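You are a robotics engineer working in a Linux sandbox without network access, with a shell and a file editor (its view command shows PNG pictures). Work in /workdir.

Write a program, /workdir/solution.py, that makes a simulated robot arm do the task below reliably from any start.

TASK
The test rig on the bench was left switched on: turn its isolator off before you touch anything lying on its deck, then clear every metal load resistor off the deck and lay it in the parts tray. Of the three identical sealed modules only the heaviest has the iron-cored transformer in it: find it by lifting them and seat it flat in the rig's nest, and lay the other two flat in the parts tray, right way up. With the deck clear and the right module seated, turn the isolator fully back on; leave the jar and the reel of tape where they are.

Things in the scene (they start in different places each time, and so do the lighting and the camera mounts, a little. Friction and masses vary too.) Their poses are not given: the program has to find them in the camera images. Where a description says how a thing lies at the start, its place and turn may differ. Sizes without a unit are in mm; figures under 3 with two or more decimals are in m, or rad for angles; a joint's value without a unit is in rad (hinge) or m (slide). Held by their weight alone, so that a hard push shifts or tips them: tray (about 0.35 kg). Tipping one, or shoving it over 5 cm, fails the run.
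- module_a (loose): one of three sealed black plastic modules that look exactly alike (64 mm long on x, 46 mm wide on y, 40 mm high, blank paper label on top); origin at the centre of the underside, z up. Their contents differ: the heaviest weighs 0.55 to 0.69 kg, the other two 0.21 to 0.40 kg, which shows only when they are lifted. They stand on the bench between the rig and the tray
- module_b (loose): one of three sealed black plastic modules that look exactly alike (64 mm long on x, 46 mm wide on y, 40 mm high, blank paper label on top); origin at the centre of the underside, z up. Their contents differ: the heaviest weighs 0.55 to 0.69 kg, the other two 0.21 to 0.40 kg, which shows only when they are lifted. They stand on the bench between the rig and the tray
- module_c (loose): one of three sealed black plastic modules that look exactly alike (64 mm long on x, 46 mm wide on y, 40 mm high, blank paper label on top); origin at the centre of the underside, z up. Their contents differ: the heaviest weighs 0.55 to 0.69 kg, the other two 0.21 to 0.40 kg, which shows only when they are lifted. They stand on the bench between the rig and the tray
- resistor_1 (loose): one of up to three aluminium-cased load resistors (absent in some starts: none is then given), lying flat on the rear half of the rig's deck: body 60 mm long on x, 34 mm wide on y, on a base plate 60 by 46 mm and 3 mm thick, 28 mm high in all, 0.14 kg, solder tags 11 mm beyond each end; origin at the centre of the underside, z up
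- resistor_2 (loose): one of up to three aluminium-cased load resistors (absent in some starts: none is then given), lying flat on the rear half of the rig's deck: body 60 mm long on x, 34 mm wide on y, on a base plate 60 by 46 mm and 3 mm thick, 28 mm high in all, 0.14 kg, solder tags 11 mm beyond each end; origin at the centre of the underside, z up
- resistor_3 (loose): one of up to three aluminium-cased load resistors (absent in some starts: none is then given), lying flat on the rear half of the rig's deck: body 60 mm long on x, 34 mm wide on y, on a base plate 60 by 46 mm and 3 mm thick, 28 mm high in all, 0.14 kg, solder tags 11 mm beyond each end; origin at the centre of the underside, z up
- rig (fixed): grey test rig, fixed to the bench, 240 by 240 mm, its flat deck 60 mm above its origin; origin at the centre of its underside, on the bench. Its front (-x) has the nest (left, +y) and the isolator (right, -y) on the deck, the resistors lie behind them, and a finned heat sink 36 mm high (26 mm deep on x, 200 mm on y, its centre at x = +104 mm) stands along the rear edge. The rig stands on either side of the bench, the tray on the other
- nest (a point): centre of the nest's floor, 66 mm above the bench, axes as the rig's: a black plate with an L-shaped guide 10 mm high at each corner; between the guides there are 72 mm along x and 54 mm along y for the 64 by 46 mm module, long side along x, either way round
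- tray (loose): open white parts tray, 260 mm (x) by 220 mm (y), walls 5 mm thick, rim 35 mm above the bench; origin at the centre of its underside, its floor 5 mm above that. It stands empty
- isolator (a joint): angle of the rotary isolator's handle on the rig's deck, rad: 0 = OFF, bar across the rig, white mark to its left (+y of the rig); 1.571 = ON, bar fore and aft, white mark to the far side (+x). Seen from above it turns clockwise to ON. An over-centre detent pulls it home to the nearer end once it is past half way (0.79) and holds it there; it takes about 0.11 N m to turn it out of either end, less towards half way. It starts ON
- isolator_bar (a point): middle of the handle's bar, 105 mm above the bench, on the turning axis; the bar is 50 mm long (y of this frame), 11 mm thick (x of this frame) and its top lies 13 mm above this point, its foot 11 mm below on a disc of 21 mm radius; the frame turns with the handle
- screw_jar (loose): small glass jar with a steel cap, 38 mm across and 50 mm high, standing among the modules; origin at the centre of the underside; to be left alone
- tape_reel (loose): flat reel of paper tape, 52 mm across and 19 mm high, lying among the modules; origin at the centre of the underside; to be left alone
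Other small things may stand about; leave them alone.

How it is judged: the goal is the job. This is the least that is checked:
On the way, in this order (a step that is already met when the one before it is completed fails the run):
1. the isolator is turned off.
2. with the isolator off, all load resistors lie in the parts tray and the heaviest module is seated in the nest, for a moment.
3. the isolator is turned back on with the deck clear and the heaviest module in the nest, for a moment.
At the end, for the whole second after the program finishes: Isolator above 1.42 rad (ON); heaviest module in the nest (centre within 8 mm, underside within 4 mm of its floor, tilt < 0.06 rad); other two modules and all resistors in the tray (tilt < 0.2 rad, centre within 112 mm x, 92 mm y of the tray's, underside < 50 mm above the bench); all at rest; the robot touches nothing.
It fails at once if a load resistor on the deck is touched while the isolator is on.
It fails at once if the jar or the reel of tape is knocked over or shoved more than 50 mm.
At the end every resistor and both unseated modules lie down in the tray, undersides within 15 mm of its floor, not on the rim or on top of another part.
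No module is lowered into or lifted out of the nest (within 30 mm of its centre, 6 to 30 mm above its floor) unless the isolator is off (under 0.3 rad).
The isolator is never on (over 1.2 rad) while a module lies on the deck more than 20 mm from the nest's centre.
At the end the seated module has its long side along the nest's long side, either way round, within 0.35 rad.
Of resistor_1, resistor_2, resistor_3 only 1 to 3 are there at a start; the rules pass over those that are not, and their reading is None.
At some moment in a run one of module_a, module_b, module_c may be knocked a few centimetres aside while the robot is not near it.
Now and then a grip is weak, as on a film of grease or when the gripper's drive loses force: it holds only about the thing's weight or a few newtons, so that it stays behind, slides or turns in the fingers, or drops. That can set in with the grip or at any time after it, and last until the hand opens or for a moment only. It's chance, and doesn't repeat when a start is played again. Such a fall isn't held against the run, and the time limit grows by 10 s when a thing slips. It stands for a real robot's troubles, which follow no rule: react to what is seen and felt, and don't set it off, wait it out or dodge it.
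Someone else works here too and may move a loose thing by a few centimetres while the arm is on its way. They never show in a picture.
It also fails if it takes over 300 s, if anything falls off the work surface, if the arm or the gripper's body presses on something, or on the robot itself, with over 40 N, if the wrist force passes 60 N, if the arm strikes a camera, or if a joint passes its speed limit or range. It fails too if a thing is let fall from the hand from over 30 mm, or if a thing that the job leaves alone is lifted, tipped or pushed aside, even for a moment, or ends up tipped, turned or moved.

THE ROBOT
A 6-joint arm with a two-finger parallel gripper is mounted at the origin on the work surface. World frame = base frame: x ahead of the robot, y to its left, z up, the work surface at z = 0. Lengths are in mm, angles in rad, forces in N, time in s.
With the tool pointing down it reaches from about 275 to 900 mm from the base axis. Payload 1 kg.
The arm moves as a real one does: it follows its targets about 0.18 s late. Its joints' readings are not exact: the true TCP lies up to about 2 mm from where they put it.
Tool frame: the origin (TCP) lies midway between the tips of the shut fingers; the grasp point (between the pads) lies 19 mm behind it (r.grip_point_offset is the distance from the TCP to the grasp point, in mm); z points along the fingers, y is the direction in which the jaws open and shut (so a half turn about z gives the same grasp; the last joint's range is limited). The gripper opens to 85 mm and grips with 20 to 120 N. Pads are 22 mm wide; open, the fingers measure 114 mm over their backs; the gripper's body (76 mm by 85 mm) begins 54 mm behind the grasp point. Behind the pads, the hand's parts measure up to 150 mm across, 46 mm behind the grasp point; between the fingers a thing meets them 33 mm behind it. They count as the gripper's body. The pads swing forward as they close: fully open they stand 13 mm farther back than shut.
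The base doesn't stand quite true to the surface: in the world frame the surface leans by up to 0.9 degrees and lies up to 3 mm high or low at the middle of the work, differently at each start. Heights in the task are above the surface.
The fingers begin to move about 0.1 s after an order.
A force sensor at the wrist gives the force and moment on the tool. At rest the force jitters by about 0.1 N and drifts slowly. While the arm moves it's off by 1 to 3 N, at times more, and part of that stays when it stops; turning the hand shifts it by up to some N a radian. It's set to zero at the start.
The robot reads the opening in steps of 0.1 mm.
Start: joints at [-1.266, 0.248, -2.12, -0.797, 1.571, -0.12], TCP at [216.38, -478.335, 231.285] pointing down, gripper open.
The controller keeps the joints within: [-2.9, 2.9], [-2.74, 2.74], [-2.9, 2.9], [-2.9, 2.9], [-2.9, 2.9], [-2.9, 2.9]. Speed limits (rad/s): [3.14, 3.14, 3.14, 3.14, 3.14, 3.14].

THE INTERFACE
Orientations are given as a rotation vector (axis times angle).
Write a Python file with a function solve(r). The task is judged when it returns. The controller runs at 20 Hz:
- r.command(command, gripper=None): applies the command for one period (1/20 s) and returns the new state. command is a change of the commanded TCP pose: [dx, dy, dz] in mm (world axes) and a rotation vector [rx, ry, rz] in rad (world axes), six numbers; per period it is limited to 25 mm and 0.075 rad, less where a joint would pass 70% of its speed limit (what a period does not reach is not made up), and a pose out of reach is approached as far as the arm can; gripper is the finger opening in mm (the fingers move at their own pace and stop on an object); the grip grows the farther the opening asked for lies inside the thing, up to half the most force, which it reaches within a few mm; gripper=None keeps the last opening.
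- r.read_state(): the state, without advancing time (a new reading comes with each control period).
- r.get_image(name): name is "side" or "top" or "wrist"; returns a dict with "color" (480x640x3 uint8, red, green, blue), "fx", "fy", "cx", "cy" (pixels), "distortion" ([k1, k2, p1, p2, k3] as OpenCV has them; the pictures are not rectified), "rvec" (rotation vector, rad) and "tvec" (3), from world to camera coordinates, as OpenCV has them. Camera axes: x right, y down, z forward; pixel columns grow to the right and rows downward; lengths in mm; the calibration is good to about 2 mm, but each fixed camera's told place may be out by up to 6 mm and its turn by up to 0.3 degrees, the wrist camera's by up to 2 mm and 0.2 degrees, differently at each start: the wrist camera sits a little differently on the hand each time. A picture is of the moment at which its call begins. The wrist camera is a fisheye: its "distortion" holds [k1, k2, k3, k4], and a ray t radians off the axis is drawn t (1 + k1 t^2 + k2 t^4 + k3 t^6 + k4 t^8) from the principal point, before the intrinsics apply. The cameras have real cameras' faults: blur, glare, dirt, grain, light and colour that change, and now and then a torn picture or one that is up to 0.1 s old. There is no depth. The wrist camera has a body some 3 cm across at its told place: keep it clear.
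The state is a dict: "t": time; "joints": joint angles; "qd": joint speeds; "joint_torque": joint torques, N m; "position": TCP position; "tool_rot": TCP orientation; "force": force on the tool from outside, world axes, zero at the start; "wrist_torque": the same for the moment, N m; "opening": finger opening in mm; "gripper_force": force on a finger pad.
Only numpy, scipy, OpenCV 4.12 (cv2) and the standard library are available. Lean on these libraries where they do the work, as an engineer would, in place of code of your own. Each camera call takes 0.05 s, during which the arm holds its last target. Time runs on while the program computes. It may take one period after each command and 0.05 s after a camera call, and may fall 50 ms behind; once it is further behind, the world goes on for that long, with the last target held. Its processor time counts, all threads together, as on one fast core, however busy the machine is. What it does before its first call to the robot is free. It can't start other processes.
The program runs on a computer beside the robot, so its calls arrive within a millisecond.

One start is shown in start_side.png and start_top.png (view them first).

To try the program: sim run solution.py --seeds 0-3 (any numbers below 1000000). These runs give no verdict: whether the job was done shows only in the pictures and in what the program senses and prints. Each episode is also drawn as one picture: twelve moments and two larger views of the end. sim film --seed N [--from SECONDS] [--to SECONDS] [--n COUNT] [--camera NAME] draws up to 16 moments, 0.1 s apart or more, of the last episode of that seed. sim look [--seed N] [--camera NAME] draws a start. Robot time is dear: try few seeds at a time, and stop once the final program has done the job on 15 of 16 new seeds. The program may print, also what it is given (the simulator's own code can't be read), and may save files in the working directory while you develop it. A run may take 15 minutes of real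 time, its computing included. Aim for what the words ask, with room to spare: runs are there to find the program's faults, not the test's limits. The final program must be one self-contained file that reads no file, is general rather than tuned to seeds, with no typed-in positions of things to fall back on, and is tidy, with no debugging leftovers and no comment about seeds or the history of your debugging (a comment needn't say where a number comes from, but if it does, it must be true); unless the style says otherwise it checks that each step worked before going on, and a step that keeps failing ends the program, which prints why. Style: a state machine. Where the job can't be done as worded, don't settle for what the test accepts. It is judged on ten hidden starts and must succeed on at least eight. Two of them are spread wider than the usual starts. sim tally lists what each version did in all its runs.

View /workdir/start_side.png

View /workdir/start_top.png

```bash
cd /workdir; ls -la; sim --help; sim run --help; sim look --help; sim film --help; nproc; python3 -V
```

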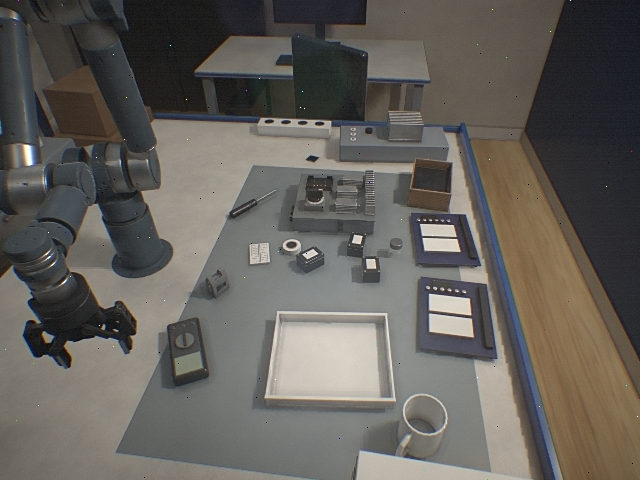

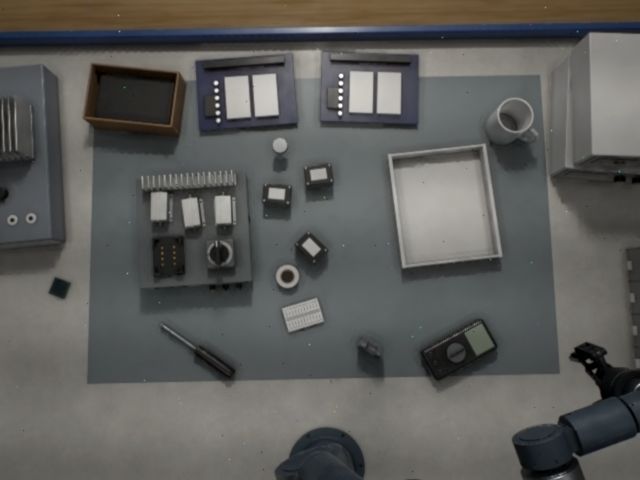

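```text
total 724
drwxr-xr-x  3 agent agent   4096 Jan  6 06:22 .
drwxr-xr-x 23 root  root    4096 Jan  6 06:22 ..
drwxr-xr-x  2 agent agent   4096 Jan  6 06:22 pics
-rw-r--r--  1 agent agent 424343 Jan  1  1970 start_side.png
-rw-r--r--  1 agent agent 300047 Jan  1  1970 start_top.png
usage: sim [-h] {run,look,film,tally} ...

positional arguments:
  {run,look,film,tally}

options:
  -h, --help            show this help message and exit
usage: sim run [-h] [--seeds SEEDS] [--film] program

positional arguments:
  program

options:
  -h, --help     show this help message and exit
  --seeds SEEDS
  --film
usage: sim look [-h] [--seed SEED] [--camera CAMERA]

options:
  -h, --help       show this help message and exit
  --seed SEED
  --camera CAMERA
usage: sim film [-h] [--seed SEED] [--from START] [--to STOP] [--n N]
                [--camera CAMERA]

options:
  -h, --help       show this help message and exit
  --seed SEED
  --from START
  --to STOP
  --n N
  --camera CAMERA
4
Python 3.13.15
```

```bash
cd /workdir; for s in 0 1 2 3 4 5; do sim look --seed $s --camera top; done; sim look --seed 0 --camera wrist; sim look --seed 1; ls pics; sim tally; python3 -c "import cv2,scipy,numpy;print(cv2.__version__,scipy.__version__,numpy.__version__)"; python3 -c "import matplotlib"
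```

```text
picture: /workdir/pics/look_1.png
picture: /workdir/pics/look_2.png
picture: /workdir/pics/look_3.png
picture: /workdir/pics/look_4.png
picture: /workdir/pics/look_5.png
picture: /workdir/pics/look_6.png
picture: /workdir/pics/look_7.png
picture: /workdir/pics/look_8.png
look_1.png
look_2.png
look_3.png
look_4.png
look_5.png
look_6.png
look_7.png
look_8.png
no runs yet
4.12.0 1.16.1 2.3.5
Traceback (most recent call last):
  File "<string>", line 1, in <module>
    import matplotlib
ModuleNotFoundError: No module named 'matplotlib'
```

```bash
cd /workdir; python3 -c "
import cv2,numpy as np
I=[cv2.imread(f'pics/look_{i}.png') for i in range(1,9)]
print([i.shape for i in I])
cv2.imwrite('m.png',np.vstack([np.hstack(I[0:2]),np.hstack(I[2:4]),np.hstack(I[4:6])]))"
```

View /workdir/m.png

View /workdir/pics/look_7.png

```text
[(480, 640, 3), (480, 640, 3), (480, 640, 3), (480, 640, 3), (480, 640, 3), (480, 640, 3), (480, 640, 3), (480, 640, 3)]
```

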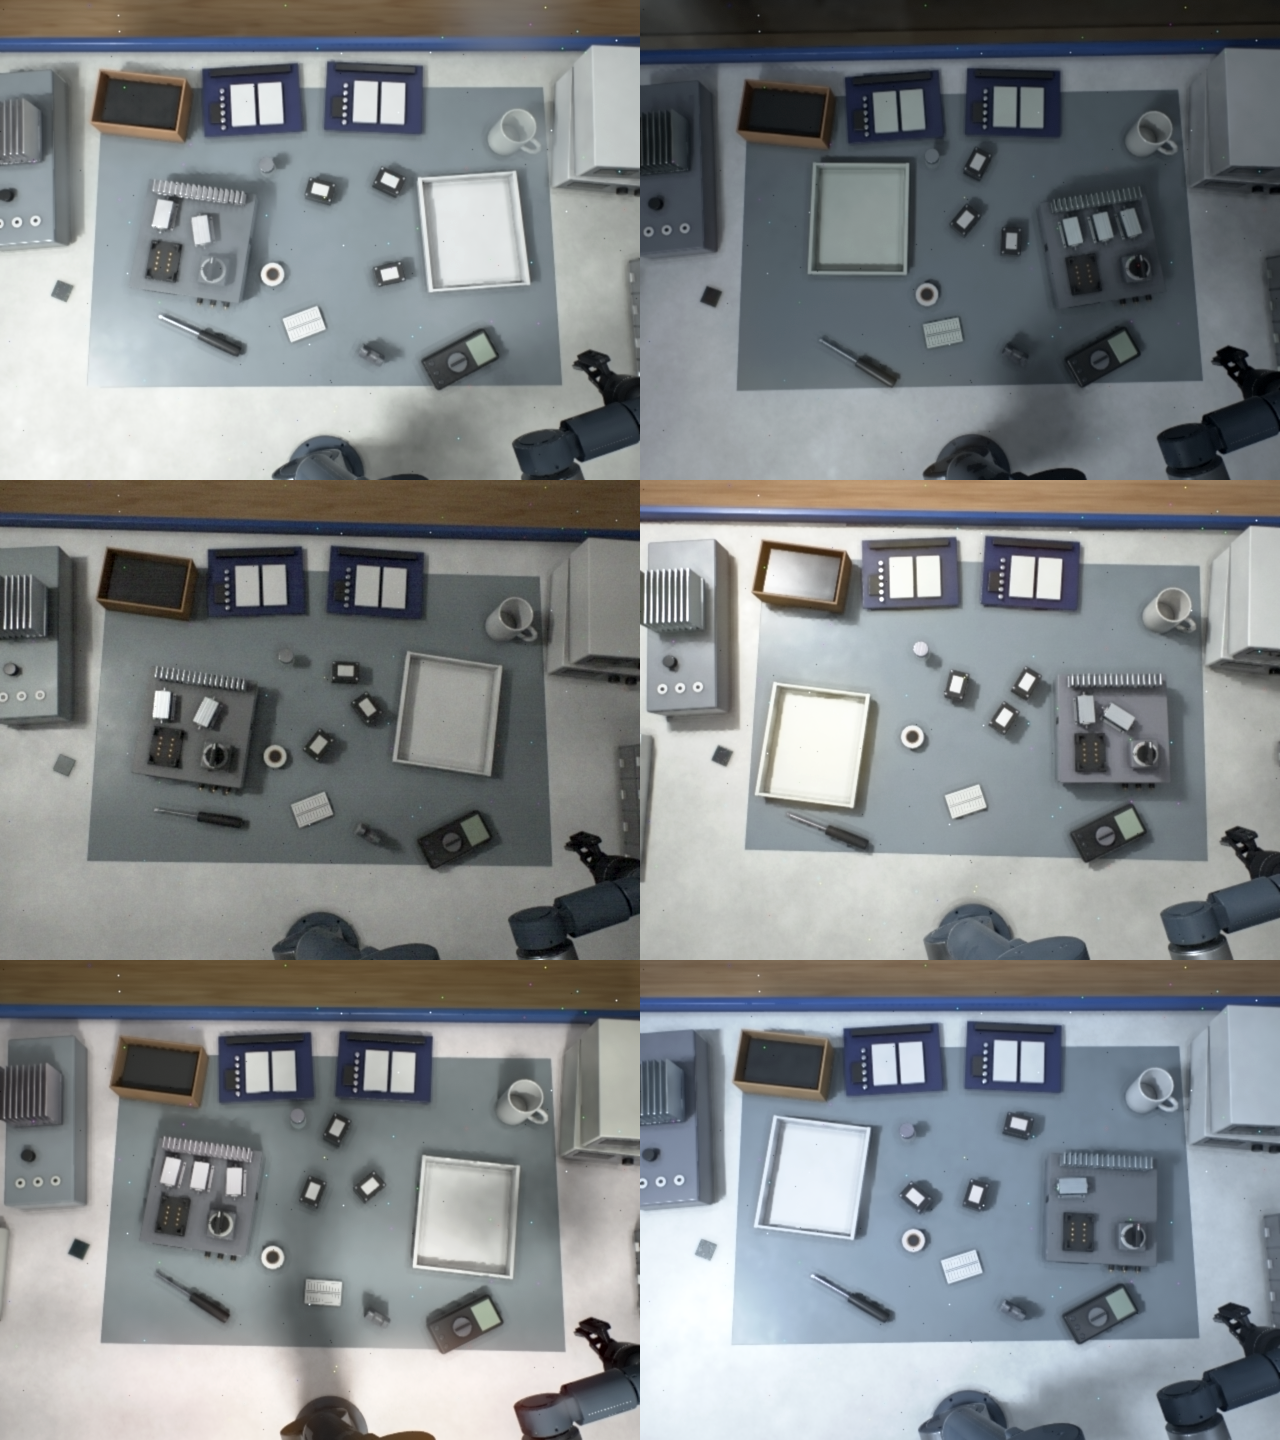

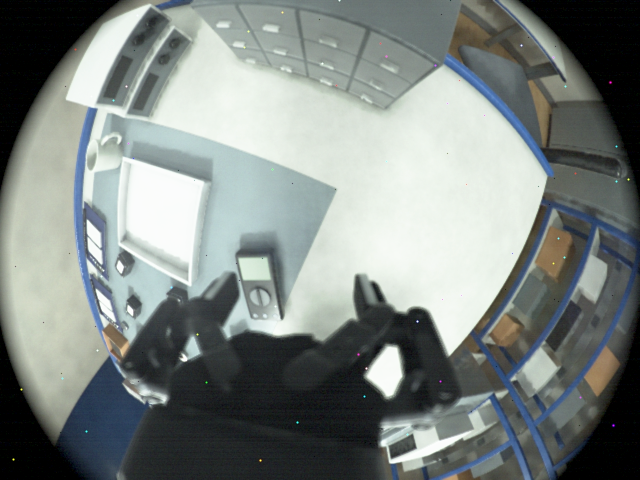

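```bash
cd /workdir; mkdir -p data; cat > probe0.py <<'E'
import numpy as np, pickle, time
from scipy.spatial.transform import Rotation as Ro
def solve(r):
    s=r.read_state(); print(s); print([a for a in dir(r) if not a.startswith('_')], r.grip_point_offset)
    R=Ro.from_rotvec(s['tool_rot']).as_matrix(); print(R)
    for n in ['top','side','wrist']:
        im=r.get_image(n); print(n,{k:v for k,v in im.items() if k!='color'})
        Rc=Ro.from_rotvec(im['rvec']).as_matrix(); c=-Rc.T@np.array(im['tvec']); print(c, Rc)
    print('cam in tool',R.T@(c-s['position']), R.T@Rc.T)
E
sim run probe0.py --seeds 0
```

```text
seed 0: ran (1.45 s)
  peaks (forces smoothed over 0.04 s; joint_speed as a share of its limit): {'wrist_N': 0.05, 'joint_speed': 0.0}
  printed:
    {'t': 0.0, 'joints': array([-1.26606161,  0.2476317 , -2.12678223, -0.79079132,  1.57080955,
           -0.12010383]), 'qd': array([-2.52559863e-04, -1.15115819e-04, -1.52371703e-03, -1.79795678e-03,
           -1.95052818e-03, -2.31863399e-05]), 'joint_torque': array([-1.38079403e-01, -2.74481313e+01,  1.19030486e+01, -3.47915587e+00,
           -8.09580449e-03,  1.55194456e-02]), 'position': array([ 215.03629654, -473.9894056 ,  227.3297368 ]), 'tool_rot': array([-2.63292144,  1.69870667,  0.01544536]), 'force': array([0., 0., 0.]), 'wrist_torque': array([-6.61931944e-05, -9.31359392e-04,  5.63388982e-04]), 'gripper_force': 0.0, 'opening': 85.342}
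    ['Unreachable', 'command', 'get_image', 'grip_point_offset', 'read_state'] 18.700000000000003
    [[ 0.41214919 -0.9111083  -0.00383568]
     [-0.91102741 -0.41216413  0.01223896]
     [-0.01273194 -0.00154986 -0.99991774]]
    top {'fx': 537.64, 'fy': 537.64, 'cx': 319.5, 'cy': 239.5, 'distortion': array([0., 0., 0., 0., 0.]), 'rvec': array([ 2.13964171, -2.15633015,  0.14030314]), 'tvec': array([  14.65571324,  519.8950381 , 1177.02806525])}
    [ 355.09460244    4.05420387 1236.84764369] [[-0.00732739 -0.99995224 -0.00646788]
     [-0.99068312  0.00813878 -0.13594383]
     [ 0.13598998  0.00541151 -0.99069543]]
    side {'fx': 432.1133333333333, 'fy': 431.56666666666666, 'cx': 324.15333333333336, 'cy': 239.78666666666666, 'distortion': array([-0.0562 ,  0.06441,  0.0006 ,  0.00081, -0.02084]), 'rvec': array([ 2.24247712,  0.18073937, -0.07529867]), 'tvec': array([-509.67909012,   25.01079167, 1243.98168558])}
    [ 645.96989698 -862.87908021  803.77318554] [[ 0.9876755   0.15630377  0.00813874]
     [ 0.10429141 -0.61845642 -0.77886774]
     [-0.11670651  0.77011739 -0.62713539]]
    wrist {'fx': 213.91, 'fy': 214.26, 'cx': 322.21, 'cy': 234.31, 'distortion': array([-0.01833, -0.00669,  0.00142, -0.0001 ]), 'rvec': array([-0.64162571,  2.96949165,  0.48049208]), 'tvec': array([-20.64960519, 452.451773  , 539.92707021])}
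    [ 228.02185964 -554.85726341  369.86443868] [[-0.91089681 -0.41263106 -0.00161506]
     [-0.3920844   0.86430633  0.31503079]
     [-0.12859558  0.28759378 -0.94908008]]
    cam in tool [  77.21008034   21.27866639 -143.56252425] [[ 5.13385080e-04 -9.53014978e-01 -3.02922743e-01]
     [ 9.99999866e-01  5.07034492e-04  9.96080573e-05]
     [ 5.86643088e-05 -3.02922754e-01  9.53015111e-01]]
1 run
```

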